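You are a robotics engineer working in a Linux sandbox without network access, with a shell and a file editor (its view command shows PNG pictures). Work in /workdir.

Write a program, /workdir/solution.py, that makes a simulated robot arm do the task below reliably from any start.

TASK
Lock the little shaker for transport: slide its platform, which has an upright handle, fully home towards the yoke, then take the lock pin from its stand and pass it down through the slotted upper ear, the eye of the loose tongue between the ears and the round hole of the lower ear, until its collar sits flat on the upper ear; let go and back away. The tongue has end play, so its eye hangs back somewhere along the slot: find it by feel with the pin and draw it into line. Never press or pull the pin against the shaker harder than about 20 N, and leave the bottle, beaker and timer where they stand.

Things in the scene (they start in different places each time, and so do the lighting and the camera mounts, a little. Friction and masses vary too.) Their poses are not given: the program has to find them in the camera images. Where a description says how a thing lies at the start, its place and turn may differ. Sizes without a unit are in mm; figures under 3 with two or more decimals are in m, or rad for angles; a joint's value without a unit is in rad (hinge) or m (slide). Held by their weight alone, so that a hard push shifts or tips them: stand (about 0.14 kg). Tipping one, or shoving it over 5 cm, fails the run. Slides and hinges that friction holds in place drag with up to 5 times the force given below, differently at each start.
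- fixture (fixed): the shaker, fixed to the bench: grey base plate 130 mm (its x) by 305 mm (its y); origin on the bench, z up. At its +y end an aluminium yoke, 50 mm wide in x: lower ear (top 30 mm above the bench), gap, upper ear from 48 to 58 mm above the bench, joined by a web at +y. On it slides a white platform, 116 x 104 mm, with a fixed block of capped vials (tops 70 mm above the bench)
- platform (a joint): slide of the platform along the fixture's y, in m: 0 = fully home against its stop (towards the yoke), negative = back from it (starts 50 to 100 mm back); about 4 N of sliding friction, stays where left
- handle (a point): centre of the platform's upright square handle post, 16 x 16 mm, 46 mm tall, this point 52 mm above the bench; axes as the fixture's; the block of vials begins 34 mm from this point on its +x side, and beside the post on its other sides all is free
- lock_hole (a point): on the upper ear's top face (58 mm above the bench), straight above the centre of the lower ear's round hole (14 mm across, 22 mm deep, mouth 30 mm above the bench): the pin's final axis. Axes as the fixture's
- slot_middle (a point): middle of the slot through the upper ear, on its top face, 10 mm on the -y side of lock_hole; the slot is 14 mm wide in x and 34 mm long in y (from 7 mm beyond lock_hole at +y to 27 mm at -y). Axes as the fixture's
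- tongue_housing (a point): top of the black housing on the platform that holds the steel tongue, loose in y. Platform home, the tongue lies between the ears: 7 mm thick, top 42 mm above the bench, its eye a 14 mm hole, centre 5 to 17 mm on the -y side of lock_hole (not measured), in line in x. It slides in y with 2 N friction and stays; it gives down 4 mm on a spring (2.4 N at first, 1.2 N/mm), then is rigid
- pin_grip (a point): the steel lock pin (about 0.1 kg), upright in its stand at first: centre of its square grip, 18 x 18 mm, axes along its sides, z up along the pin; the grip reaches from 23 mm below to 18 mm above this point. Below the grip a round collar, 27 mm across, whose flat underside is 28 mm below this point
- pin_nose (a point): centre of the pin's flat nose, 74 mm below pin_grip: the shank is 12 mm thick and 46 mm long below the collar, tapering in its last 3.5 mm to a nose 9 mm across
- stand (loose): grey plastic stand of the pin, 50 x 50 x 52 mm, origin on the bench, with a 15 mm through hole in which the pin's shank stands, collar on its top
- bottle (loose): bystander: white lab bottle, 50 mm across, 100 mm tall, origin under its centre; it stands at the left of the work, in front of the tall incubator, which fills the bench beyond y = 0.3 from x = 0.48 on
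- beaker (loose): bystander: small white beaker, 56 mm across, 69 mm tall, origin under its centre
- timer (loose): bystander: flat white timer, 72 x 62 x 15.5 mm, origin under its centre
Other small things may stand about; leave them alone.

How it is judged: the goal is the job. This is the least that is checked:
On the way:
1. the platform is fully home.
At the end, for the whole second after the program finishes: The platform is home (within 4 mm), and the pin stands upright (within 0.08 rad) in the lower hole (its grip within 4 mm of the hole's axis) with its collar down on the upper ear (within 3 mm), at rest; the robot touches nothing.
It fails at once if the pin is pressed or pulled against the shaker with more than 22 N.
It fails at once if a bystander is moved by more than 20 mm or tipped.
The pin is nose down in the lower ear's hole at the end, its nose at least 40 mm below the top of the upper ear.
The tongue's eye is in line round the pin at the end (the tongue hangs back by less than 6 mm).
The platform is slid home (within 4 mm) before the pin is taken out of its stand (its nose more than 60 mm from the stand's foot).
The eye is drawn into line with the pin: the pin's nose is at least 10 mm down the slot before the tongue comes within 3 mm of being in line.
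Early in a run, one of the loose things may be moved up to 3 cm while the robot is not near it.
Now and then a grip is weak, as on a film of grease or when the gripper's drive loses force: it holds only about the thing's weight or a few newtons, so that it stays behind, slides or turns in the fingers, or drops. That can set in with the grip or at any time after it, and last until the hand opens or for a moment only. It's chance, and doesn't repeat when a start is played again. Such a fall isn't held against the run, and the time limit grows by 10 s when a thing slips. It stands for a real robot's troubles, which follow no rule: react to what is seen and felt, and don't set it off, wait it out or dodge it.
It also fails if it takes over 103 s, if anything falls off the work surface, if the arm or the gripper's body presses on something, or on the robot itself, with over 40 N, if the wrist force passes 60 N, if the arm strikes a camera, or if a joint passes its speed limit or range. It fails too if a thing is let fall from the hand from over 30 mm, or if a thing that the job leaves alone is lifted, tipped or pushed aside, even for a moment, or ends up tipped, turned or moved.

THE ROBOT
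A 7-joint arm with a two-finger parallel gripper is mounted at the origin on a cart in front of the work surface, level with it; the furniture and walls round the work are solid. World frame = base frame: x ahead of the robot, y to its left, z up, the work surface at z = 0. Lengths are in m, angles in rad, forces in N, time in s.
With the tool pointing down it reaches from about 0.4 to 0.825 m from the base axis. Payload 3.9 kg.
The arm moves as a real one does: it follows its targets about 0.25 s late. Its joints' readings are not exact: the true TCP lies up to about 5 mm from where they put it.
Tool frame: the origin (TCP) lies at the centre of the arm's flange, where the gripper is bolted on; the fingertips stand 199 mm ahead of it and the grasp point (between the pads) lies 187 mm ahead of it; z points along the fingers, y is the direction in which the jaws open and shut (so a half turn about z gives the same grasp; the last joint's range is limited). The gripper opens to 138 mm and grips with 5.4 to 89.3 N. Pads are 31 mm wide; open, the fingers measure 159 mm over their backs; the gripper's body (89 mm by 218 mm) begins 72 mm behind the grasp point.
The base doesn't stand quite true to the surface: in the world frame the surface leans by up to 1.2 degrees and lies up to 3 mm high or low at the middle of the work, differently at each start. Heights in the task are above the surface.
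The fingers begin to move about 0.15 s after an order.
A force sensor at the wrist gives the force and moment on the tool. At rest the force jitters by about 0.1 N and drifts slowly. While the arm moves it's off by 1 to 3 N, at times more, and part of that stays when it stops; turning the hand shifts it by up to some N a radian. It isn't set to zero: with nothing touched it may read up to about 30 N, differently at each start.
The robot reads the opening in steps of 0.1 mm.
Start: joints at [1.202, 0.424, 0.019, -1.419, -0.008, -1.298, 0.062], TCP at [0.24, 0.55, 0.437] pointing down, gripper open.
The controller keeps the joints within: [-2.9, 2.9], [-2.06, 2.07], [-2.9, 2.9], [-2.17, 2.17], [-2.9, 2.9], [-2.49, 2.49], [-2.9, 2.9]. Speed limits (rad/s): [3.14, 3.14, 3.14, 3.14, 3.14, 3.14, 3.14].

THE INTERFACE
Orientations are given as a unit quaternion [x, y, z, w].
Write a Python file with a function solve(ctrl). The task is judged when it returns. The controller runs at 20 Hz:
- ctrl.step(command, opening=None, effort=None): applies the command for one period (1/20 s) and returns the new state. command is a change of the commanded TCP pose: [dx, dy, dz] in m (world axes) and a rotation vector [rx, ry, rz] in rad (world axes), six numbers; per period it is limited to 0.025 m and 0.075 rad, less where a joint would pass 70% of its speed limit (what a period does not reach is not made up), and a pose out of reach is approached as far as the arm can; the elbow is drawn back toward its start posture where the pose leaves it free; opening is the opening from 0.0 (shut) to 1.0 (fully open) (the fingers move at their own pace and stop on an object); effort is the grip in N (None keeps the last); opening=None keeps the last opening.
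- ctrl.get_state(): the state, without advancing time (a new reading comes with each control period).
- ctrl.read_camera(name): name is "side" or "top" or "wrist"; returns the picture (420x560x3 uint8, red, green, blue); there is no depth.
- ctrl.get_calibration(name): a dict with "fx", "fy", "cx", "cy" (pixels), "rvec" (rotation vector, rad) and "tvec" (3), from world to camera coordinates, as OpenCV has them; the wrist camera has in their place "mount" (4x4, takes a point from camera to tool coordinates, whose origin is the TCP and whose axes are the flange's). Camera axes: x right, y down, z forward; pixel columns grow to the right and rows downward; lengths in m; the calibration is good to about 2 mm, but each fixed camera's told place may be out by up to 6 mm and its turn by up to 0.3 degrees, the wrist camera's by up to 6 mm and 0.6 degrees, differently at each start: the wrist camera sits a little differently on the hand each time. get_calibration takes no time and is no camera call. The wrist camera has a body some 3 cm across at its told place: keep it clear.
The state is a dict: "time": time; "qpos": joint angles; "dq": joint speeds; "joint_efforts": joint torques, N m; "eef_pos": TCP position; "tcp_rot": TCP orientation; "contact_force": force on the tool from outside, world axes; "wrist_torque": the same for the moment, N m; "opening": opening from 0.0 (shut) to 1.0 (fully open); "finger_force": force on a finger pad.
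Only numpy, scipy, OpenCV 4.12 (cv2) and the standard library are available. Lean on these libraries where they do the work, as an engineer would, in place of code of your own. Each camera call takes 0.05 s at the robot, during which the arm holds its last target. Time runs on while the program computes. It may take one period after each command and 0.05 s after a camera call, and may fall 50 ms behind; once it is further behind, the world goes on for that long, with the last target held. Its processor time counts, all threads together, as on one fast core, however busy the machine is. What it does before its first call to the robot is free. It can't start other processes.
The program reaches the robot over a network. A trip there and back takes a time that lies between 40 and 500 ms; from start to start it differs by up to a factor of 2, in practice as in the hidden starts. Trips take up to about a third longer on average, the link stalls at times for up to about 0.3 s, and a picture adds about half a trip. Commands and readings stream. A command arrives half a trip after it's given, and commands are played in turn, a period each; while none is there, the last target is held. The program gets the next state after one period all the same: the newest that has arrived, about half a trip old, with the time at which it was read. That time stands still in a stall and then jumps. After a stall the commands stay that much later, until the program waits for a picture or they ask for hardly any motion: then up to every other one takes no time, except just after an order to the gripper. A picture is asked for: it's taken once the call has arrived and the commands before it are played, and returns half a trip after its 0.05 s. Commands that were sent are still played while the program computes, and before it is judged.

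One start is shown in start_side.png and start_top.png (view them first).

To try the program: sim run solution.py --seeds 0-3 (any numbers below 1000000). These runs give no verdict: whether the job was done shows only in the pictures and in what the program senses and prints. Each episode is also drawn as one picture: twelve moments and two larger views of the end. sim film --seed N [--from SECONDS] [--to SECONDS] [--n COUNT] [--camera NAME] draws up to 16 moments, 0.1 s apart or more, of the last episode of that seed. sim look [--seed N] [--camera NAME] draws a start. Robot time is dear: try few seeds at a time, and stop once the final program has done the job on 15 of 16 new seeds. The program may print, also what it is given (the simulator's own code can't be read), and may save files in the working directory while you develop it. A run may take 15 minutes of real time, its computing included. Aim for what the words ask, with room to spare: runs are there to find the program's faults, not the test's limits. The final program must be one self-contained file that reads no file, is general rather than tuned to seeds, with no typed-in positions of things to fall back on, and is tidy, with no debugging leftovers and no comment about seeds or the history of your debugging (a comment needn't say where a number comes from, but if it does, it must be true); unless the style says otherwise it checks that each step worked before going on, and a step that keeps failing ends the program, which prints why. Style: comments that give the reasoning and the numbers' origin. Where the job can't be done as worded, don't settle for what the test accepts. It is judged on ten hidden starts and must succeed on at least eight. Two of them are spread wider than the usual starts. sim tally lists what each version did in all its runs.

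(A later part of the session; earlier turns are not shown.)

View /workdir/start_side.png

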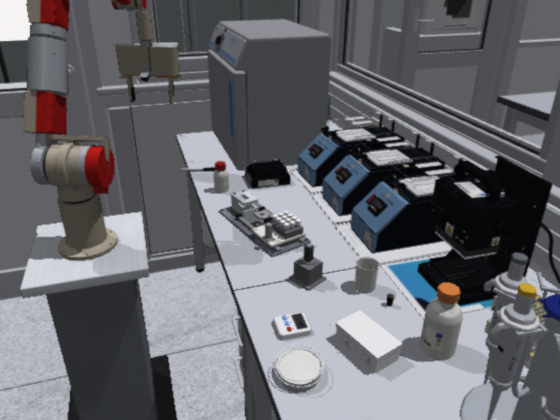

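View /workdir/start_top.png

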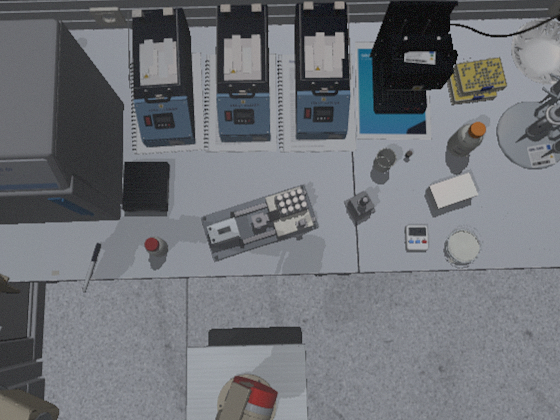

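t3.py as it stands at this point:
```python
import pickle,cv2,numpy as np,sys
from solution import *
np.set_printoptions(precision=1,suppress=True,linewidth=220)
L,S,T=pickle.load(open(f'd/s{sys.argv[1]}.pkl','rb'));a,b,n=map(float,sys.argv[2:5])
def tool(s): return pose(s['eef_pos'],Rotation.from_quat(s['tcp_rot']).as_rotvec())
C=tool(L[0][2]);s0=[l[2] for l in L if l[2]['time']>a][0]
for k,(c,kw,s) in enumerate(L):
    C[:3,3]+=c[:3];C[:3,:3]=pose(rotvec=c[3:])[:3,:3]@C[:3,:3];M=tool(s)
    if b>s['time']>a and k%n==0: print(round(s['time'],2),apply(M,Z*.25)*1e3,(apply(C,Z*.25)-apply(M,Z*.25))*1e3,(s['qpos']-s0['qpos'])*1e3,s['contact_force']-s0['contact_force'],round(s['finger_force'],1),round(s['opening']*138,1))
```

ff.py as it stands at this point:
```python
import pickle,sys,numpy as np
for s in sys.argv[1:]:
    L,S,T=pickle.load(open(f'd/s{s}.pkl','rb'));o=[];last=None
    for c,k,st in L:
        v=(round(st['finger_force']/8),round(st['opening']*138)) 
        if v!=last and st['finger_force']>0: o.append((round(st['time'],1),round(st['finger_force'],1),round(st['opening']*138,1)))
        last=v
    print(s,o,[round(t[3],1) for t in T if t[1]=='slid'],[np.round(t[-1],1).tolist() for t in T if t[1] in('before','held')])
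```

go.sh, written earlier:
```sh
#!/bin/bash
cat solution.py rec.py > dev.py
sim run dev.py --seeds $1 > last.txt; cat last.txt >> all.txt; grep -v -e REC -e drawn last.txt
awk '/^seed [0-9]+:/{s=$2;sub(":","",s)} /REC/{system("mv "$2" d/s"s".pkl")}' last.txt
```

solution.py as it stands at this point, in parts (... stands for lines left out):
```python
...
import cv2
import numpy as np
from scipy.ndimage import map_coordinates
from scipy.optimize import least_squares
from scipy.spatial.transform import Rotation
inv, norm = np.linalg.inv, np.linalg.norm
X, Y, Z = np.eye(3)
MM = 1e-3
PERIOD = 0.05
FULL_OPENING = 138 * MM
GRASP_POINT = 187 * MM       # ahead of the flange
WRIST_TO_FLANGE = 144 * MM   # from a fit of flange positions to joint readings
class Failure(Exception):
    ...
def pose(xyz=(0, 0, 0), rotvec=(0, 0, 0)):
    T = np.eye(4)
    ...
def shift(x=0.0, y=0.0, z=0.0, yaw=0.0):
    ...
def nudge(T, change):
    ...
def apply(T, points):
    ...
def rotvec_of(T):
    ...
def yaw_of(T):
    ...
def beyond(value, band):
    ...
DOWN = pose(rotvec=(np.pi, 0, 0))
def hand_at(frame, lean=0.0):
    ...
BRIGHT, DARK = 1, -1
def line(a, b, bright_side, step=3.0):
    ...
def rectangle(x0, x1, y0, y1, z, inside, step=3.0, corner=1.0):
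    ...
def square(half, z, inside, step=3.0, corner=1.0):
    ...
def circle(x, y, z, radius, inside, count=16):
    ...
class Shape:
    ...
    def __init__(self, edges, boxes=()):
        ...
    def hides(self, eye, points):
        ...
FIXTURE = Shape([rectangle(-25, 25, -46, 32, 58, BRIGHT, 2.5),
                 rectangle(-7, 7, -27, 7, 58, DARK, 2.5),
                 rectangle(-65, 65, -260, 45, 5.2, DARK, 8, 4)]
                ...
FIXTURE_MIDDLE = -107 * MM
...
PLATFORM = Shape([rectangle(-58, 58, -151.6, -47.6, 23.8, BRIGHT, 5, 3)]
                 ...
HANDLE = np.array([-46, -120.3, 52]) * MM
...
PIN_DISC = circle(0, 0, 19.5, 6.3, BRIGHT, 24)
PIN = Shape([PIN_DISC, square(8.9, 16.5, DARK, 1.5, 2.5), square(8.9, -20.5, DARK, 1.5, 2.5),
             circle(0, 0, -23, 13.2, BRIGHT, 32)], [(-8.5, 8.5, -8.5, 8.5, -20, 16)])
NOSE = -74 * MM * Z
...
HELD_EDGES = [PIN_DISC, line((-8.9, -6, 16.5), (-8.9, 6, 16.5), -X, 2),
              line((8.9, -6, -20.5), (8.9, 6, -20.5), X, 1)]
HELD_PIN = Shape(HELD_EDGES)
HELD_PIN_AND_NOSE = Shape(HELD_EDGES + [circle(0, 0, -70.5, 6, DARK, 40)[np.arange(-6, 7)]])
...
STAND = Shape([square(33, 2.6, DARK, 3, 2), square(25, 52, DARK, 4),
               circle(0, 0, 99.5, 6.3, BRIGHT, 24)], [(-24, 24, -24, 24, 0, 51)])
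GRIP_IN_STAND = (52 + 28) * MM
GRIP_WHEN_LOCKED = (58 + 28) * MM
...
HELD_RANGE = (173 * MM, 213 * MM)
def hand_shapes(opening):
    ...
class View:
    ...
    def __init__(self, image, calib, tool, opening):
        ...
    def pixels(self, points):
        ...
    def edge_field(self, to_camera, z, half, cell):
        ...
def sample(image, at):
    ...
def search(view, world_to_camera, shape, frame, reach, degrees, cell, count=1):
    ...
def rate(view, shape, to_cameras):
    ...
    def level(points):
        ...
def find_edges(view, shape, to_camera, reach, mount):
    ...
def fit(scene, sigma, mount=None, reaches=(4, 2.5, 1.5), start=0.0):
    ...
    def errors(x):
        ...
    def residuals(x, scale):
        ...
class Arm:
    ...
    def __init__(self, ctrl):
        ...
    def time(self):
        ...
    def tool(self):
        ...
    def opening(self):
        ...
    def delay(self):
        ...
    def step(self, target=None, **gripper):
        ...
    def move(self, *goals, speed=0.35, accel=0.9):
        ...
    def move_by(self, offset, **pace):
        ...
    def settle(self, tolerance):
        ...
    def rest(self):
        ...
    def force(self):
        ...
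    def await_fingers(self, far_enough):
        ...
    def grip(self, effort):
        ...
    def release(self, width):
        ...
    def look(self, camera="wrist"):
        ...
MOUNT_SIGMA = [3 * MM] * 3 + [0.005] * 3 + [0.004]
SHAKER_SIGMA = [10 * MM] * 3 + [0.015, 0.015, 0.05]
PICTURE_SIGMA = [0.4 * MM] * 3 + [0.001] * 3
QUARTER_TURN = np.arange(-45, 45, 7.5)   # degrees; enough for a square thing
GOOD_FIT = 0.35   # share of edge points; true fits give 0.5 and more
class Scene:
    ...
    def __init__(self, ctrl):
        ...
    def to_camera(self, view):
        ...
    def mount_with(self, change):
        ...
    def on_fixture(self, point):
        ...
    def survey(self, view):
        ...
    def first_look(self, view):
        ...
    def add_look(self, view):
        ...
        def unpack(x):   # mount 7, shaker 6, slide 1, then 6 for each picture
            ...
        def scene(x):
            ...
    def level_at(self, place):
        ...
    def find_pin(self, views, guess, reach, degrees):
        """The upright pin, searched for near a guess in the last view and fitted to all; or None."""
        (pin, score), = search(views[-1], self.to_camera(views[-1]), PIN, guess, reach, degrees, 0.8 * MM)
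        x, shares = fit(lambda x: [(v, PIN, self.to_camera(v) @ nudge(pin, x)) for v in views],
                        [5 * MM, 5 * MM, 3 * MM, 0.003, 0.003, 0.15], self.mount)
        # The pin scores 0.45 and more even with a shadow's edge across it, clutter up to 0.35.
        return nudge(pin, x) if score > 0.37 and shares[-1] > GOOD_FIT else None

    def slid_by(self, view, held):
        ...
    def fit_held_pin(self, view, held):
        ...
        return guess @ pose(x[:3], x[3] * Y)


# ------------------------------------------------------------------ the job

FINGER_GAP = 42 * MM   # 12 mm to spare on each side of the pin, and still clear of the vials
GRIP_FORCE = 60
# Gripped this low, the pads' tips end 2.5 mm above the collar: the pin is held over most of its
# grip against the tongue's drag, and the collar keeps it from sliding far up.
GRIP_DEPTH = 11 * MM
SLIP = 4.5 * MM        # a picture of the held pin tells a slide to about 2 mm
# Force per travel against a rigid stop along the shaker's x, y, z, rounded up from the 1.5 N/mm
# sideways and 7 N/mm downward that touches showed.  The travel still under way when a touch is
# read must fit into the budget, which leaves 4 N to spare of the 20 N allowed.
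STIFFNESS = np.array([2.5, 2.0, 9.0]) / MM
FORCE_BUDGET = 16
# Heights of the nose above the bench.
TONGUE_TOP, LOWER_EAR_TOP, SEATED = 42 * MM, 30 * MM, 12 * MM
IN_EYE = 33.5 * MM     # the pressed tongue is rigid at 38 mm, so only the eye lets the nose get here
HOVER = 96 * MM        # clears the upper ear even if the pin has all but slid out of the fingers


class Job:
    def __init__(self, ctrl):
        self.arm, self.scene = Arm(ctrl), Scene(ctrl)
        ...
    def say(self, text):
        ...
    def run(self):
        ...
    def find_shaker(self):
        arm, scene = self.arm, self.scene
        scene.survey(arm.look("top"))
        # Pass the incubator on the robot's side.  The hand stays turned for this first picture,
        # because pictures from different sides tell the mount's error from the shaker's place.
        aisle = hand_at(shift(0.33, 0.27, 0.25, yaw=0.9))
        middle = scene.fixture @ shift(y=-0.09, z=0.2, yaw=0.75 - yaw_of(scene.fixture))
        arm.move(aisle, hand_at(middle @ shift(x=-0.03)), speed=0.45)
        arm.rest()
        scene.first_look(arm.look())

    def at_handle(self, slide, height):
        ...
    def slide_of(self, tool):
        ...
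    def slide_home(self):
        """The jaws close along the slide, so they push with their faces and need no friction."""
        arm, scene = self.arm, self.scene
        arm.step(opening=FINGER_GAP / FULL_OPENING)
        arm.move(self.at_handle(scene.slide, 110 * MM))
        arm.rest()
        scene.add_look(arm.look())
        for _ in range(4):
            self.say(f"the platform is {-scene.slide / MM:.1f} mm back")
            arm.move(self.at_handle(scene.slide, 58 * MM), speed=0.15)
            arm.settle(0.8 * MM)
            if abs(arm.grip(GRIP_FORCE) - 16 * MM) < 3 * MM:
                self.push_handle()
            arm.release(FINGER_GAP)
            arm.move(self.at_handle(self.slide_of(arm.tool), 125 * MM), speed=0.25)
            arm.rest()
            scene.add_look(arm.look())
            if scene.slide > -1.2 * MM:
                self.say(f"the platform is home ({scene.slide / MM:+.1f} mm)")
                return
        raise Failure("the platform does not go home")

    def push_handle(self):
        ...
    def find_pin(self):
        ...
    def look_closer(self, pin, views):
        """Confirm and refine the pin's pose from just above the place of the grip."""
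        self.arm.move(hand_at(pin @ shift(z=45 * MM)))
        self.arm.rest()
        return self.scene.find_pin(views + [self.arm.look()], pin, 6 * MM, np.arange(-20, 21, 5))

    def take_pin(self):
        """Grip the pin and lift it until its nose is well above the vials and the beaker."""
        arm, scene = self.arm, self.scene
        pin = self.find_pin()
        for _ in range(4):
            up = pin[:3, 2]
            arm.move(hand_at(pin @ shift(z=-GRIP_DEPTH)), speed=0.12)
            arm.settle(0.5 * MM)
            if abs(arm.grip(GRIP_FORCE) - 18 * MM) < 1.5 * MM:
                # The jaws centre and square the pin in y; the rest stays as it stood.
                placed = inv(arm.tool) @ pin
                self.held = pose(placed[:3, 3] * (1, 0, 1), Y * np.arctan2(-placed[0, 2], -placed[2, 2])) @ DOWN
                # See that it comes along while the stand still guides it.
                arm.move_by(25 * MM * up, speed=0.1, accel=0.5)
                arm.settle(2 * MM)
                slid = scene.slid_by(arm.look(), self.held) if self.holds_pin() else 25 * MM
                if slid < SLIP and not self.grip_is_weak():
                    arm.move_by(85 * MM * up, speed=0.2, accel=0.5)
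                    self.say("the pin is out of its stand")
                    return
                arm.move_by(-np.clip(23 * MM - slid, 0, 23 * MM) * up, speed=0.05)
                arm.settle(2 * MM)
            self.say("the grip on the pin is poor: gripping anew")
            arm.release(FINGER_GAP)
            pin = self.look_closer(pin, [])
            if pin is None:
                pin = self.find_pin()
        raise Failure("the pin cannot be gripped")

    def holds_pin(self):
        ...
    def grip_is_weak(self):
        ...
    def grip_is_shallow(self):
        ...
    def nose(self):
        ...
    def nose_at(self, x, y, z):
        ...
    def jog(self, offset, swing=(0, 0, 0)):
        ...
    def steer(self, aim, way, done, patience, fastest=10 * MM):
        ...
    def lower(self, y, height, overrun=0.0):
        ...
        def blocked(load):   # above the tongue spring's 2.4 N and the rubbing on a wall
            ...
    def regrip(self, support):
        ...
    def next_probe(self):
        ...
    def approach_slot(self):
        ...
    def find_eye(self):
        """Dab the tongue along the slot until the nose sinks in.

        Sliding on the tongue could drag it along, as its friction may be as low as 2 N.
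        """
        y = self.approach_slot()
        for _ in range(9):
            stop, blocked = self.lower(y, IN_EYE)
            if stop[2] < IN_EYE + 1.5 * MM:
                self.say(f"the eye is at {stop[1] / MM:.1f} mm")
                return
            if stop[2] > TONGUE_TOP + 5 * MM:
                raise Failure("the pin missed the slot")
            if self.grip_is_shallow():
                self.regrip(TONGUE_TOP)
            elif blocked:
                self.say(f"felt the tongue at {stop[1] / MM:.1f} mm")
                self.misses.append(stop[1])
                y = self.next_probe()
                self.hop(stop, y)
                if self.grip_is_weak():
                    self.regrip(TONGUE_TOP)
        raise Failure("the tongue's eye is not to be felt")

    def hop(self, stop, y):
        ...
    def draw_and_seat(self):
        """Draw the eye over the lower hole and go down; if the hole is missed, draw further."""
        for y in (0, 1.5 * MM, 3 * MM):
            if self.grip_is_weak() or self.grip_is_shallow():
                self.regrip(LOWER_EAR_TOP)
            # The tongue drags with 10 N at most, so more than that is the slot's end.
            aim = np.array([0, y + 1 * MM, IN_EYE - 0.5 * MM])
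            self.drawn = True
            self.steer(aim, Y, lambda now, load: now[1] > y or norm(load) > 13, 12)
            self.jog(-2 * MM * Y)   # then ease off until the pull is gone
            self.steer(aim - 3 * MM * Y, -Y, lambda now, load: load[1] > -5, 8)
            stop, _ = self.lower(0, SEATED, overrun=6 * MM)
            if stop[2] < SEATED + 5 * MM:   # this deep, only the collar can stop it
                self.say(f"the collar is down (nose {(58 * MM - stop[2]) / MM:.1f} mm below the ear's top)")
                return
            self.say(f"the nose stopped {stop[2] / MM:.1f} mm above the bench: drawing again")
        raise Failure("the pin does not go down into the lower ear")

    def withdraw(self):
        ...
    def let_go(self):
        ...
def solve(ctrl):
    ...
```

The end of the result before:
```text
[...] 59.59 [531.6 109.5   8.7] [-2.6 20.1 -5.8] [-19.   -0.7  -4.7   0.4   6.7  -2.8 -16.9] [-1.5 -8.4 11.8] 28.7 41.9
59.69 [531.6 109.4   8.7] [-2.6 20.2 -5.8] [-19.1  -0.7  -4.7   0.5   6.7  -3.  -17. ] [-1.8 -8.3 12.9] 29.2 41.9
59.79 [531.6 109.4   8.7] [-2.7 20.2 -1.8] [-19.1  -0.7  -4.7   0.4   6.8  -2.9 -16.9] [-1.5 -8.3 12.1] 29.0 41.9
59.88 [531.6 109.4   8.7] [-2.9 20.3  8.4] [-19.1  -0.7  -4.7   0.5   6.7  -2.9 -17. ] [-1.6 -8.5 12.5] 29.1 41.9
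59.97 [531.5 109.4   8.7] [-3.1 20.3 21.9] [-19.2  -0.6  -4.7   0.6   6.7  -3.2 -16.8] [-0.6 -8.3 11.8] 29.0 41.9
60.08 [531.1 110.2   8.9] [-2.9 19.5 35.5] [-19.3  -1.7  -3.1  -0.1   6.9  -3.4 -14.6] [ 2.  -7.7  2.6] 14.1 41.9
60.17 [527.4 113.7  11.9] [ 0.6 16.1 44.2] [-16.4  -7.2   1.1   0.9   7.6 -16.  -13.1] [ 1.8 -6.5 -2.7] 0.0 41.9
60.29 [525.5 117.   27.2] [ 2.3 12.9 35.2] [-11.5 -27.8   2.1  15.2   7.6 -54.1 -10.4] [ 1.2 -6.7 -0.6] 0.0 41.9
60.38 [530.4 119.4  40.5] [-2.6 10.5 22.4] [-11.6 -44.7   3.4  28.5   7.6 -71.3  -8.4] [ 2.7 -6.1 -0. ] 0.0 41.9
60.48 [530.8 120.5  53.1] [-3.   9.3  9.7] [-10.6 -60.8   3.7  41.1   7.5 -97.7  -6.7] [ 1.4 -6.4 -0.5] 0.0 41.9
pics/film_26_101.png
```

```bash
cd /workdir; cat > t8.py <<'E'
import pickle,numpy as np
from solution import *
np.set_printoptions(precision=1,suppress=True,linewidth=200)
def tool(s): return pose(s['eef_pos'],Rotation.from_quat(s['tcp_rot']).as_rotvec())
truth={101:-3.9,102:-1.2,103:-1.5,105:-1.1,106:.4,107:.1,108:-1.0,3:-2.1,2:-.6,4:.8,6:0,7:-1.1,8:-.6,1:-.7}
R=[]
for sd,e in truth.items():
    L,S,T=pickle.load(open(f'd/s{sd}.pkl','rb'))
    class C:
        def get_calibration(s,n): return [x[3] for x in S if x[0]==n][0]
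    V=[View(x[1],x[3],tool(x[2]),x[2]['opening']*.138) for x in S];sc=Scene(C())
    sc.survey(V[0]);sc.first_look(V[1]);sc.add_look(V[2]);sc.add_look(V[3])
    k=[i for i,x in enumerate(S) if 17<x[2]['opening']*138<19][0];a,b=V[k-2],V[k-1]
    for st in sc.stands[:3]:
        lv=sc.level_at(st)@shift(z=.08);p=sc.find_pin([a],lv,.05,QUARTER_TURN)
        if p is not None: break
    q=sc.find_pin([a,b],p,.006,np.arange(-20,21,5));zt=apply(inv(lv),q[:3,3])[2]*1e3-e
    o=[0-zt,apply(inv(lv),p[:3,3])[2]*1e3-zt,e]
    g=q@shift(z=-apply(inv(lv),q[:3,3])[2])
    for sz,sv in((3,.7),(1.5,.7),(1.5,1.5),(10,3)):
        x,_=fit(lambda x:[(v,PIN,sc.to_camera(v)@nudge(g,x)@shift(*d)) for v,d in((a,x[6:8]),(b,(0,0)))],[5*MM,5*MM,sz*MM,.003,.003,.15,sv*MM,sv*MM],sc.mount);o.append(x[2]*1e3-zt)
    print(sd,np.array(o),round(yaw_of(q),2),sc.estimate[:7]*1e3);R.append(o)
print(np.mean(R,0),np.std(R,0))
E
OMP_NUM_THREADS=1 python3 t8.py; python3 t3.py 101 22.3 24.5 2 | cut -c1-220
```

```text
101 [-1.3 -2.1 -3.9 -2.2 -1.9 -1.7 -1.8] 0.27 [-0.4 -1.7 -1.9  2.7 -3.   6.3  4.5]
102 [-1.5 -0.8 -1.2 -0.8 -1.1 -1.1 -0.4] 0.01 [ 1.4  4.6 -7.  -0.  -6.3  3.1  1.9]
103 [-3.3 -2.1 -1.5 -1.8 -2.3 -2.4 -1.6] 0.05 [-2.8 -1.  -3.6  1.4 -2.6 -0.2  2.6]
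105 [-2.5 -3.  -1.1 -2.  -2.2 -2.3 -2.3] -0.09 [-5.   1.5 -1.5 -1.4 -2.7  9.6  3.4]
106 [-1.7  0.1  0.4  0.1 -0.5 -0.6  0.4] -0.65 [-1.7  1.  -0.6 -0.2  4.   1.4  3.4]
107 [-3.2 -1.5  0.1 -1.  -1.8 -1.9 -0.7] -0.02 [-1.7  1.3 -5.1 -2.2  0.2  8.8  5.2]
108 [-2.5 -2.1 -1.  -1.7 -2.  -2.1 -1.8] 0.34 [ 0.3 -2.1 -6.6 -1.2 -0.8 -0.7  1.7]
3 [-3.4 -3.7 -2.1 -2.7 -2.9 -3.  -2.6] -0.64 [-0.5  0.7  0.   0.9 -0.1  3.3  2.6]
2 [-1.7 -1.  -0.6 -1.  -1.2 -1.3 -0.9] -0.18 [-1.1 -2.7 -4.6  1.3 -2.9 -3.   2.4]
4 [-2.5 -1.7  0.8 -1.  -1.5 -1.9 -1.4] -0.33 [-0.3  3.8 -7.   3.2 -0.5  7.6  3.8]
6 [-2.2 -0.9  0.  -0.9 -1.4 -1.6 -0.9] 0.35 [-2.1  0.2  1.1  3.7 -0.4  5.1  5. ]
7 [-2.  -2.2 -1.1 -1.8 -1.9 -2.  -2. ] -0.24 [ 1.7  1.  -1.5  5.  -3.2  5.2  3.1]
8 [-2.3 -2.  -0.6 -1.5 -1.8 -1.9 -1.7] -0.22 [ 2.2 -0.2 -1.8  2.7 -5.2 -2.2  2.5]
1 [-1.7 -1.3 -0.7 -1.2 -1.4 -1.5 -1.4] -0.07 [ 3.9 -0.9 -2.5  3.7 -1.   5.6  3. ]
[-2.3 -1.7 -0.9 -1.4 -1.7 -1.8 -1.4] [0.6 0.9 1.1 0.7 0.6 0.6 0.8]
22.38 [ 488.7 -206.5   20.3] [ -1.4   4.7 -24.1] [-0.3  6.7  0.4 -4.8  0.9 11.3 -0.7] [-0.1 -0.8  0.2] 0.0 41.9
22.48 [ 488.6 -206.2   11.4] [ -1.3   4.4 -15.1] [ -0.8  19.    1.2 -13.    2.5  31.4  -2. ] [-0.8  0.4  0.7] 0.0 41.9
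22.58 [ 488.6 -206.1    6.6] [ -1.4   4.3 -10.4] [ -1.1  25.6   1.5 -17.3   3.4  42.6  -2.8] [0.1 0.1 0.4] 0.0 41.9
22.68 [ 488.8 -206.1    4.4] [-1.5  4.3 -8.2] [ -1.2  28.7   1.7 -19.4   3.9  48.3  -3.2] [-0.4  0.3  0.7] 0.0 41.9
22.78 [ 488.9 -206.     3.4] [-1.6  4.2 -7.2] [ -1.2  30.    1.7 -20.4   4.2  51.   -3.4] [-0.4 -0.1  0.7] 0.0 41.9
22.88 [ 488.9 -206.     3. ] [-1.6  4.2 -6.7] [ -1.2  30.6   1.7 -20.8   4.3  52.1  -3.5] [-0.4 -0.1  0.8] 0.0 41.9
22.98 [ 488.9 -206.     2.7] [-1.6  4.2 -6.5] [ -1.2  30.9   1.7 -21.1   4.5  52.6  -3.5] [-0.5  0.1  0.9] 0.0 41.9
23.07 [ 488.8 -205.9    2.6] [-1.6  4.2 -6.3] [ -1.2  31.1   1.7 -21.2   4.5  52.9  -3.5] [-0.6  0.2  0.8] 0.0 41.9
23.18 [ 488.8 -205.9    2.5] [-1.6  4.1 -6.3] [ -1.2  31.2   1.7 -21.3   4.6  53.   -3.6] [-0.7  0.2  0.7] 0.0 41.9
23.27 [ 488.8 -205.9    2.5] [-1.5  4.1 -6.2] [ -1.2  31.3   1.7 -21.3   4.7  53.   -3.6] [-0.7  0.1  0.7] 0.0 38.9
23.38 [ 488.4 -205.6    3.5] [-1.1  3.8 -7.2] [ -0.8  30.4   1.9 -19.3   3.9  47.8  -2.7] [-0.3 -2.9 19.6] 113.1 17.7
23.48 [ 489.  -205.7    3.5] [-1.7  3.9 -7.2] [ -0.7  29.9   1.6 -20.3   4.9  50.8  -3.2] [-0.8  1.1 12.4] 176.2 17.6
23.58 [ 488.9 -205.7    3.5] [-1.7  3.9 -5. ] [ -0.5  30.3   1.6 -19.7   4.4  49.8  -3.2] [-0.6 -0.  15. ] 176.8 17.6
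23.68 [ 488.9 -205.7    3.5] [-1.8  3.9  0.4] [ -0.5  30.3   1.6 -19.6   4.4  49.7  -3.2] [-0.6  0.4 15.6] 176.7 17.6
23.77 [ 489.  -205.7    3.5] [-2.   4.   7.1] [ -0.5  30.1   1.5 -19.9   4.5  50.2  -3.2] [-0.7  0.3 13.9] 176.5 17.6
23.88 [ 488.9 -205.7    3.5] [-2.1  4.  13.3] [ -0.5  30.2   1.6 -19.8   4.5  50.   -3.2] [-0.6  0.1 13.9] 176.5 17.6
23.98 [ 486.7 -204.8    3.6] [ 0.1  3.1 17.1] [ -0.8  29.2   1.8 -21.1   4.8  45.3  -3.2] [ 0.7 -0.4 -0.3] 175.1 17.6
24.08 [ 480.3 -202.4    7.6] [ 6.5  0.7 13.7] [ -1.3  22.    1.7 -20.    5.   22.1  -3.2] [-2.3 -0.5 -1.2] 175.2 17.6
24.18 [ 483.1 -203.    15.1] [3.7 1.3 6.1] [ -1.1  11.7   1.7 -12.6   4.9  10.9  -2.8] [-0.9  0.3 -0.3] 175.2 17.6
24.28 [ 485.6 -203.9   21. ] [1.2 2.3 0.3] [-1.1  3.8  1.7 -6.9  4.3  3.6 -2. ] [-0.8  0.2  0. ] 175.1 17.6
24.38 [ 486.4 -204.5   24.2] [ 0.4  2.8 -2.9] [-1.2 -0.5  1.7 -3.9  3.2 -1.5 -1.5] [-1.1  0.2 -0.6] 175.1 17.6
24.46 [ 486.9 -204.7   25.4] [-0.1  3.1 -4.1] [-1.1 -2.1  1.7 -2.7  2.7 -2.8 -1.3] [-1.2 -0.1 -0.7] 175.1 17.6
```

```bash
cd /workdir; python3 - <<'E'
s=open('solution.py').read()
def rep(a,b):
    global s
    assert a in s,a
    s=s.replace(a,b)
rep('''        x, shares = fit(lambda x: [(v, PIN, self.to_camera(v) @ nudge(pin, x)) for v in views],
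                        [5 * MM, 5 * MM, 3 * MM, 0.003, 0.003, 0.15], self.mount)
''','''
        def scene(x):   # an earlier picture may be a little off sideways, or that would pass for height
            return [(v, PIN, self.to_camera(v) @ nudge(pin, x) @ shift(*x[6:] * (v is not views[-1])))
                    for v in views]

        x, shares = fit(scene, [5 * MM, 5 * MM, 1.5 * MM, 0.003, 0.003, 0.15, 0.7 * MM, 0.7 * MM], self.mount)
''')
rep('''        return self.scene.find_pin(views + [self.arm.look()], pin, 6 * MM, np.arange(-20, 21, 5))
''','''        guess = self.scene.level_at(pin) @ shift(z=GRIP_IN_STAND, yaw=yaw_of(pin))
        return self.scene.find_pin(views + [self.arm.look()], guess, 6 * MM, np.arange(-20, 21, 5))
''')
rep("end 2.5 mm above","end 3 mm above");rep("GRIP_DEPTH = 11 * MM","GRIP_DEPTH = 10.5 * MM\nPIN_READS_LOW = 1.5 * MM   # mean difference between pictures of the standing pin and touches with it")
rep("IN_EYE = 33.5 * MM  ","IN_EYE = 33 * MM    ");rep("IN_EYE + 1.5 * MM","IN_EYE + 1.2 * MM");rep("IN_EYE - 0.5 * MM])","IN_EYE])")
rep('''        pin = self.find_pin()
        for _ in range(4):
            up = pin[:3, 2]
''','''        pin, rise = self.find_pin(), PIN_READS_LOW
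        for _ in range(4):
            pin, up = pin @ shift(z=rise), pin[:3, 2]
''')
rep('''                if slid < SLIP and not self.grip_is_weak():
''','''                # More force than was ordered means that the pads' tips are wedged on the collar.
                if arm.state["finger_force"] > GRIP_FORCE + 3:
                    rise += 2.5 * MM
                elif slid < SLIP and not self.grip_is_weak():
''')
rep('''        arm, scene = self.arm, self.scene
        arm.release(FINGER_GAP)
        arm.move_by(60''','''        arm, scene = self.arm, self.scene
        # After a slip the tips may press on the collar, and would drag on it if opened wide at once.
        arm.release(23 * MM)
        self.steer(self.nose() + 3 * MM * Z, Z, lambda now, load: load[2] < 3, 6)
        arm.release(FINGER_GAP)
        arm.move_by(60''')
open('solution.py','w').write(s)
E
./go.sh 101; python3 ff.py 101| sed 's/np.float64//g'; cp solution.py v_final_candidate.py; md5sum solution.py; ./go.sh 201-208
```

```text
seed 101: ran (61.88 s, 1.53 s of it while the program computed)
  peaks (forces smoothed over 0.04 s; joint_speed as a share of its limit): {'wrist_N': 22.83, 'joint_speed': 0.22}
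  printed:
      8.1 s: the platform is 58.0 mm back
     16.3 s: the platform is home (+0.0 mm)
     25.7 s: the pin is out of its stand
     37.4 s: felt the tongue at -10.9 mm
     41.4 s: felt the tongue at -15.0 mm
     49.2 s: the eye is at -7.6 mm
     57.5 s: the collar is down (nose 47.2 mm below the ear's top)
     60.3 s: locked: pin 1.6 mm off the hole's axis, platform at +0.0 mm
    peak pin load 8.0 delay 0.34
1 run
101 [(10.0, 60.0, 15.8), (11.0, 60.0, 15.8), (23.3, 61.6, 17.7), (23.3, 60.0, 17.7), (50.8, 60.0, 17.7), (50.8, 60.0, 17.7), (50.9, 60.0, 17.7), (50.9, 60.0, 17.7), (51.7, 60.0, 17.7), (51.8, 60.0, 17.7), (51.9, 60.0, 17.7), (54.5, 60.0, 17.7), (57.7, 4.5, 18.1), (57.8, 0.0, 21.6)] [(1.5), (0.4), (0.4), (0.4), (0.4)] [[-0.2, 0.0, 250.5], [0.1, -0.3, 251.1]]
12186b283a6e669d3b9d72b393be0c4c  solution.py
seed 201: ran (53.33 s, 1.53 s of it while the program computed)
  peaks (forces smoothed over 0.04 s; joint_speed as a share of its limit): {'wrist_N': 20.27, 'joint_speed': 0.24}
  printed:
      8.6 s: the platform is 83.7 mm back
     17.0 s: the platform is home (+0.1 mm)
     27.6 s: the pin is out of its stand
     41.4 s: the eye is at -10.9 mm
     48.6 s: the collar is down (nose 46.8 mm below the ear's top)
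     51.7 s: locked: pin 1.1 mm off the hole's axis, platform at +0.1 mm
    peak pin load 7.7 delay 0.33
seed 202: ran (50.33 s, 1.63 s of it while the program computed)
  peaks (forces smoothed over 0.04 s; joint_speed as a share of its limit): {'wrist_N': 28.7, 'joint_speed': 0.22}
  printed:
      8.7 s: the platform is 98.4 mm back
     17.2 s: the platform is home (+0.1 mm)
     26.8 s: the pin is out of its stand
     38.8 s: the eye is at -11.0 mm
     45.9 s: the collar is down (nose 46.6 mm below the ear's top)
     48.7 s: locked: pin 1.2 mm off the hole's axis, platform at +0.0 mm
    peak pin load 8.1 delay 0.33
seed 203: ran (53.0 s, 1.62 s of it while the program computed)
  peaks (forces smoothed over 0.04 s; joint_speed as a share of its limit): {'wrist_N': 16.77, 'joint_speed': 0.22}
  printed:
      8.3 s: the platform is 86.0 mm back
     17.1 s: the platform is home (+0.1 mm)
     26.0 s: the pin is out of its stand
     39.4 s: the eye is at -11.0 mm
     48.5 s: the collar is down (nose 47.7 mm below the ear's top)
     51.4 s: locked: pin 0.6 mm off the hole's axis, platform at +0.3 mm
    peak pin load 8.6 delay 0.35
seed 204: ran (68.78 s, 1.55 s of it while the program computed)
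  peaks (forces smoothed over 0.04 s; joint_speed as a share of its limit): {'wrist_N': 19.85, 'joint_speed': 0.25}
  printed:
      9.0 s: the platform is 78.8 mm back
     18.8 s: the platform is home (+0.1 mm)
     30.8 s: the pin is out of its stand
     44.7 s: felt the tongue at -10.9 mm
     49.1 s: felt the tongue at -15.6 mm
     55.2 s: the eye is at -7.6 mm
     64.1 s: the collar is down (nose 46.6 mm below the ear's top)
     67.1 s: locked: pin 0.8 mm off the hole's axis, platform at +0.1 mm
    peak pin load 9.0 delay 0.37
seed 205: ran (73.18 s, 1.61 s of it while the program computed)
  peaks (forces smoothed over 0.04 s; joint_speed as a share of its limit): {'wrist_N': 20.81, 'joint_speed': 0.27}
  printed:
      9.3 s: the platform is 62.2 mm back
     18.8 s: the platform is home (+0.2 mm)
     30.9 s: the pin is out of its stand
     45.9 s: felt the tongue at -10.9 mm
     50.5 s: felt the tongue at -16.1 mm
     57.2 s: the eye is at -8.3 mm
     68.5 s: the collar is down (nose 47.7 mm below the ear's top)
     71.5 s: locked: pin 0.9 mm off the hole's axis, platform at +0.2 mm
    peak pin load 11.3 delay 0.40
seed 206: ran (66.59 s, 1.65 s of it while the program computed)
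  peaks (forces smoothed over 0.04 s; joint_speed as a share of its limit): {'wrist_N': 24.71, 'joint_speed': 0.28}
  printed:
      8.6 s: the platform is 78.6 mm back
     18.4 s: the platform is home (-0.0 mm)
     28.7 s: the pin is out of its stand
     42.8 s: felt the tongue at -10.9 mm
     46.9 s: felt the tongue at -17.6 mm
     53.1 s: the eye is at -8.9 mm
     61.9 s: the collar is down (nose 47.2 mm below the ear's top)
     65.0 s: locked: pin 0.9 mm off the hole's axis, platform at -0.0 mm
    peak pin load 8.5 delay 0.38
seed 207: ran (55.53 s, 1.49 s of it while the program computed)
  peaks (forces smoothed over 0.04 s; joint_speed as a share of its limit): {'wrist_N': 18.67, 'joint_speed': 0.24}
  printed:
      8.8 s: the platform is 73.2 mm back
     17.4 s: the platform is home (-0.0 mm)
     27.1 s: the pin is out of its stand
     42.2 s: the eye is at -11.0 mm
     50.8 s: the collar is down (nose 47.1 mm below the ear's top)
     53.9 s: locked: pin 0.6 mm off the hole's axis, platform at +0.2 mm
    peak pin load 7.6 delay 0.39
seed 208: ran (63.89 s, 1.55 s of it while the program computed)
  peaks (forces smoothed over 0.04 s; joint_speed as a share of its limit): {'wrist_N': 18.59, 'joint_speed': 0.28}
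  printed:
      8.8 s: the platform is 56.5 mm back
     17.1 s: the platform is home (-0.0 mm)
     26.2 s: the grip on the pin is poor: gripping anew
     33.0 s: the pin is out of its stand
     45.8 s: felt the tongue at -11.3 mm
     51.4 s: the eye is at -7.7 mm
     59.3 s: the collar is down (nose 46.8 mm below the ear's top)
     62.3 s: locked: pin 1.0 mm off the hole's axis, platform at +0.1 mm
    peak pin load 7.9 delay 0.37
8 run
```

```bash
cd /workdir; python3 ff.py 208 | sed 's/np.float64//g'; python3 - <<'E'
import pickle,glob,numpy as np
for f in sorted(glob.glob('d/s*.pkl')):
    L,S,T=pickle.load(open(f,'rb'))
    F=[t for t in T if t[1]=='feel'];d=[-b[5][1] for a,b in zip(F,F[1:]) if 29<b[3][2]<35 and b[3][1]-a[3][1]>2e-4 and -5e-3<b[3][1]<0]
    if d: print(f[2:-4],round(float(np.median(d)),1),end=' | ')
E
echo; cp $(ls -t pics/film_*_208.png|head -1) z.png; sim run solution.py --seeds 209-216 | grep -v drawn; md5sum solution.py
```

View /workdir/z.png

```text
208 [(10.8, 60.0, 15.8), (12.1, 60.2, 15.8), (14.7, 60.0, 15.8), (24.2, 61.7, 17.7), (24.2, 60.0, 17.7), (24.4, 11.6, 18.0), (26.5, 0.0, 19.0), (30.3, 61.2, 17.7), (30.4, 60.0, 17.7), (53.7, 60.0, 17.7), (54.6, 60.0, 17.7)] [(26.3), (1.7), (0.5), (0.5), (0.5)] [[0.3, 0.0, 250.8], [0.2, -0.1, 251.5]]

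seed 209: ran (55.33 s, 1.48 s of it while the program computed)
  peaks (forces smoothed over 0.04 s; joint_speed as a share of its limit): {'wrist_N': 18.96, 'joint_speed': 0.35}
  printed:
      9.3 s: the platform is 61.4 mm back
     19.2 s: the platform is home (+0.1 mm)
     28.5 s: the pin is out of its stand
     42.1 s: the eye is at -10.3 mm
     50.9 s: the collar is down (nose 45.4 mm below the ear's top)
     53.8 s: locked: pin 0.5 mm off the hole's axis, platform at +0.2 mm
seed 210: ran (68.24 s, 1.48 s of it while the program computed)
  peaks (forces smoothed over 0.04 s; joint_speed as a share of its limit): {'wrist_N': 20.21, 'joint_speed': 0.26}
  printed:
      9.0 s: the platform is 88.9 mm back
     18.6 s: the platform is home (+0.1 mm)
     29.4 s: the pin is out of its stand
     44.1 s: felt the tongue at -10.9 mm
     48.3 s: felt the tongue at -15.2 mm
     55.3 s: the eye is at -6.8 mm
     63.5 s: the collar is down (nose 45.6 mm below the ear's top)
     66.7 s: locked: pin 1.0 mm off the hole's axis, platform at +0.1 mm
seed 211: ran (62.77 s, 1.64 s of it while the program computed)
  peaks (forces smoothed over 0.04 s; joint_speed as a share of its limit): {'wrist_N': 17.62, 'joint_speed': 0.25}
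  printed:
      9.5 s: the platform is 71.5 mm back
     18.2 s: the platform is home (-0.2 mm)
     28.5 s: the pin is out of its stand
     42.9 s: felt the tongue at -10.9 mm
     48.9 s: the eye is at -14.4 mm
     58.1 s: the collar is down (nose 46.7 mm below the ear's top)
     61.2 s: locked: pin 1.0 mm off the hole's axis, platform at -0.0 mm
seed 212: ran (59.48 s, 1.63 s of it while the program computed)
  peaks (forces smoothed over 0.04 s; joint_speed as a share of its limit): {'wrist_N': 23.05, 'joint_speed': 0.26}
  printed:
      8.1 s: the platform is 91.4 mm back
     16.8 s: the platform is home (-0.1 mm)
     27.6 s: the pin is out of its stand
     41.2 s: felt the tongue at -10.9 mm
     46.8 s: the eye is at -15.1 mm
     54.8 s: the collar is down (nose 45.7 mm below the ear's top)
     57.9 s: locked: pin 0.3 mm off the hole's axis, platform at +0.0 mm
seed 213: ran (70.43 s, 1.57 s of it while the program computed)
  peaks (forces smoothed over 0.04 s; joint_speed as a share of its limit): {'wrist_N': 16.68, 'joint_speed': 0.23}
  printed:
      8.5 s: the platform is 52.2 mm back
     16.7 s: the platform is home (+0.1 mm)
     27.4 s: the grip on the pin is poor: gripping anew
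     33.9 s: the grip on the pin is poor: gripping anew
     40.4 s: the pin is out of its stand
     53.2 s: felt the tongue at -10.9 mm
     58.2 s: the eye is at -16.5 mm
     65.5 s: the collar is down (nose 46.4 mm below the ear's top)
     68.8 s: locked: pin 0.4 mm off the hole's axis, platform at +0.1 mm
seed 214: ran (61.48 s, 1.44 s of it while the program computed)
  peaks (forces smoothed over 0.04 s; joint_speed as a share of its limit): {'wrist_N': 20.82, 'joint_speed': 0.25}
  printed:
      8.3 s: the platform is 62.1 mm back
     16.8 s: the platform is home (+0.0 mm)
     28.5 s: the pin is out of its stand
     42.6 s: felt the tongue at -10.9 mm
     48.3 s: the eye is at -14.7 mm
     56.8 s: the collar is down (nose 46.3 mm below the ear's top)
     59.9 s: locked: pin 1.2 mm off the hole's axis, platform at +0.1 mm
seed 215: ran (58.37 s, 1.52 s of it while the program computed)
  peaks (forces smoothed over 0.04 s; joint_speed as a share of its limit): {'wrist_N': 23.84, 'joint_speed': 0.24}
  printed:
      8.3 s: the platform is 83.2 mm back
     17.4 s: the platform is home (-0.0 mm)
     27.2 s: the pin is out of its stand
     39.8 s: felt the tongue at -10.9 mm
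     45.2 s: the eye is at -9.5 mm
     53.8 s: the collar is down (nose 47.3 mm below the ear's top)
     56.8 s: locked: pin 0.7 mm off the hole's axis, platform at -0.1 mm
seed 216: ran (64.83 s, 1.56 s of it while the program computed)
  peaks (forces smoothed over 0.04 s; joint_speed as a share of its limit): {'wrist_N': 15.28, 'joint_speed': 0.23}
  printed:
      7.8 s: the platform is 80.2 mm back
     16.3 s: the platform is home (+0.0 mm)
     27.3 s: the grip on the pin is poor: gripping anew
     34.0 s: the pin is out of its stand
     47.4 s: felt the tongue at -10.9 mm
     52.4 s: the eye is at -14.8 mm
     60.3 s: the collar is down (nose 46.4 mm below the ear's top)
     63.3 s: locked: pin 0.7 mm off the hole's axis, platform at +0.0 mm
8 run
12186b283a6e669d3b9d72b393be0c4c  solution.py
```

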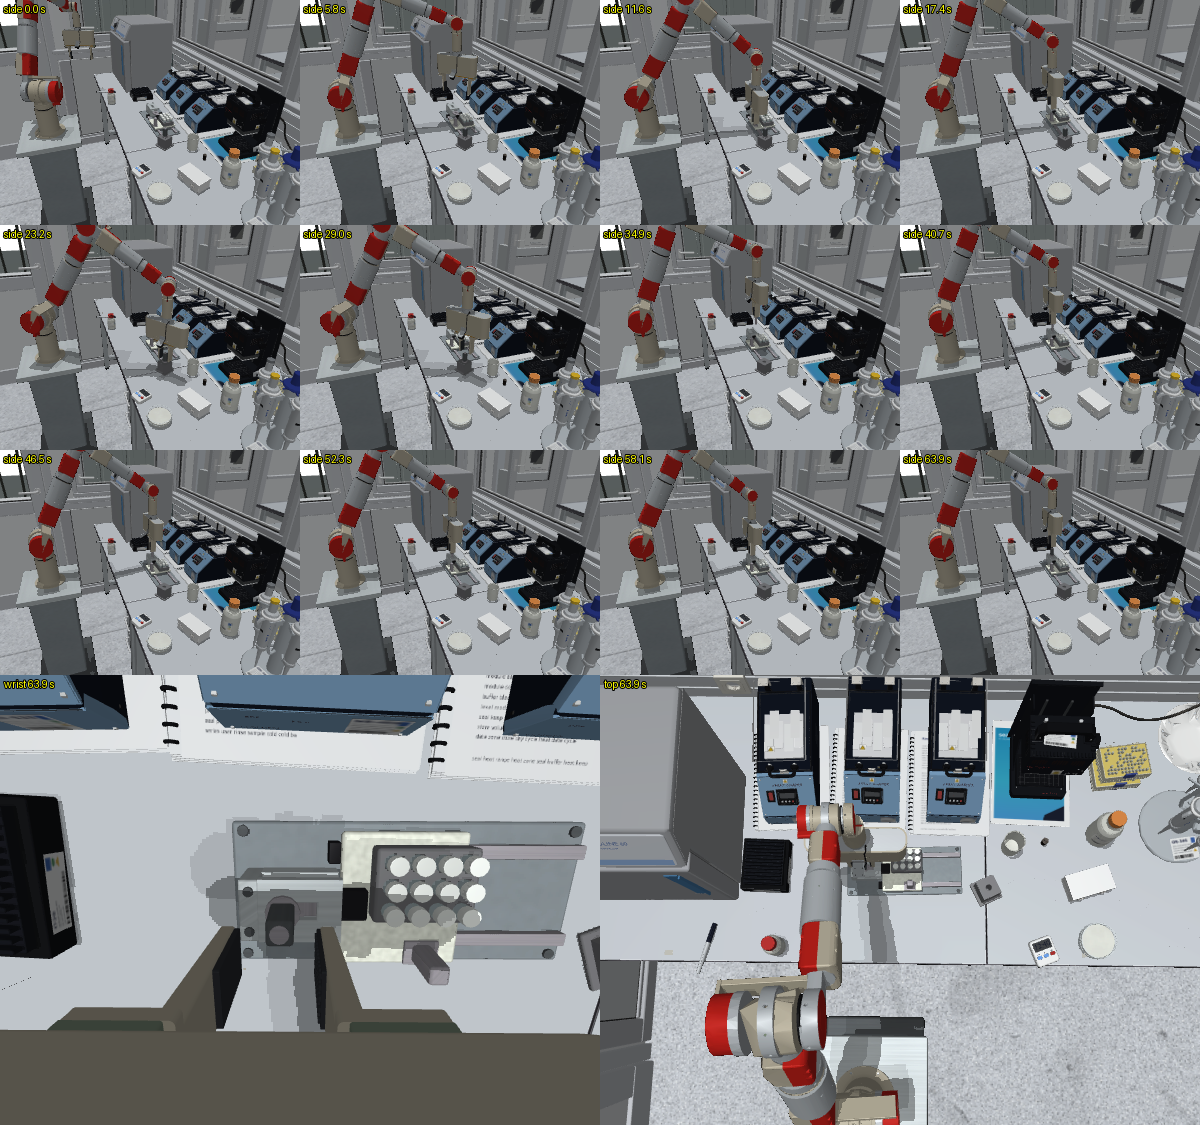

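```bash
cd /workdir; python3 - <<'E'
import pickle,glob,numpy as np,cv2,os
for f in sorted(glob.glob('d/s*.pkl')):
    L,S,T=pickle.load(open(f,'rb'))
    F=[t for t in T if t[1]=='feel'];d=[-b[5][1] for a,b in zip(F,F[1:]) if .029<b[3][2]<.036 and b[3][1]-a[3][1]>2e-4 and -5e-3<b[3][1]<0]
    if d: print(f[3:-4],round(float(np.median(d)),1),end=' | ')
I=[]
for s in range(201,217):
    im=cv2.imread(max(glob.glob(f'pics/film_*_{s}.png'),key=os.path.getmtime))
    I.append(cv2.hconcat([im[830:1000,180:400],im[810:980,720:1150]]))
cv2.imwrite('z.png',cv2.vconcat([cv2.hconcat(I[k:k+2]) for k in range(0,16,2)]))
E
echo; sim tally | tail -n 25; grep -n -i -e seed -e trace -e 'open(' solution.py; wc -l solution.py
```

View /workdir/z.png

```text
1 2.1 | 101 2.4 | 102 1.7 | 103 2.2 | 104 2.1 | 105 2.3 | 106 2.6 | 107 2.0 | 108 2.1 | 11 2.2 | 201 2.3 | 202 2.3 | 203 2.3 | 204 1.7 | 205 1.8 | 206 1.8 | 207 1.9 | 208 2.1 | 3 1.7 | 4 2.7 | 5 2.9 | 6 1.7 | 7 2.1 | 8 1.6 | 9 1.8 | 
versions 1-3: 3 runs
version 4, dev.py: 1 runs, on seeds 1; peak wrist force 35 N, highest fall 0 mm, largest shift of a thing to be left alone 4 mm
version 5, dev.py: 1 runs, on seeds 1; peak wrist force 35 N, highest fall 0 mm, largest shift of a thing to be left alone 1 mm
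version 6, dev.py: 2 runs, on seeds 1-2; peak wrist force 34 N, highest fall 0 mm, largest shift of a thing to be left alone 1 mm
version 7, dev.py: 6 runs, on seeds 3-8; peak wrist force 34 N, highest fall 0 mm, largest shift of a thing to be left alone 2 mm
version 8, dev.py: 1 runs, on seeds 11; peak wrist force 28 N, highest fall 1 mm, largest shift of a thing to be left alone 1 mm
version 9, dev.py: 1 runs, on seeds 9; peak wrist force 21 N, highest fall 0 mm, largest shift of a thing to be left alone 2 mm
version 10, dev.py: 1 runs, on seeds 5; peak wrist force 19 N, highest fall 5 mm, largest shift of a thing to be left alone 0 mm
version 11, dev.py: 1 runs, on seeds 9; peak wrist force 22 N, highest fall 22 mm, largest shift of a thing to be left alone 2 mm
version 12, dev.py: 1 runs, on seeds 9; peak wrist force 22 N, highest fall 0 mm, largest shift of a thing to be left alone 2 mm
version 13, dev.py: 8 runs, on seeds 101-108; peak wrist force 26 N, highest fall 0 mm, largest shift of a thing to be left alone 2 mm
version 14, dev.py: 9 runs, on seeds 101,201-208; peak wrist force 29 N, highest fall 0 mm, largest shift of a thing to be left alone 3 mm
version 15, solution.py as it stands: 8 runs, on seeds 209-216; peak wrist force 24 N, highest fall 1 mm, largest shift of a thing to be left alone 5 mm
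913 solution.py
```

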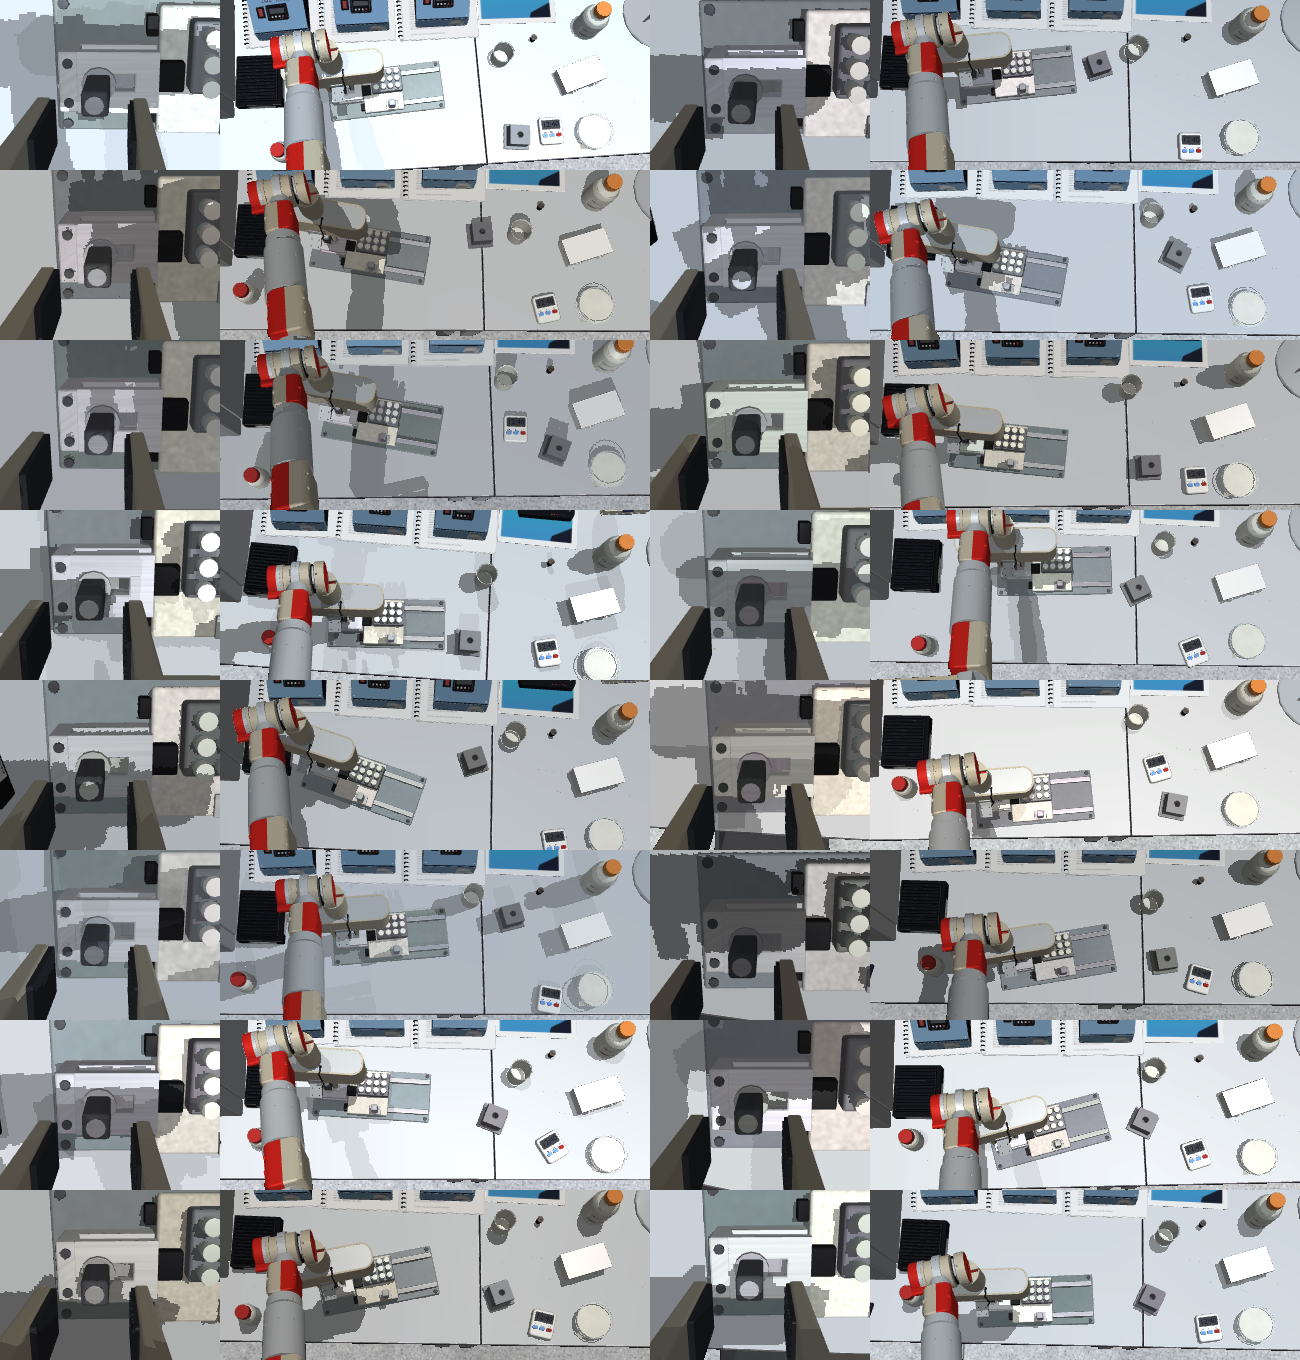

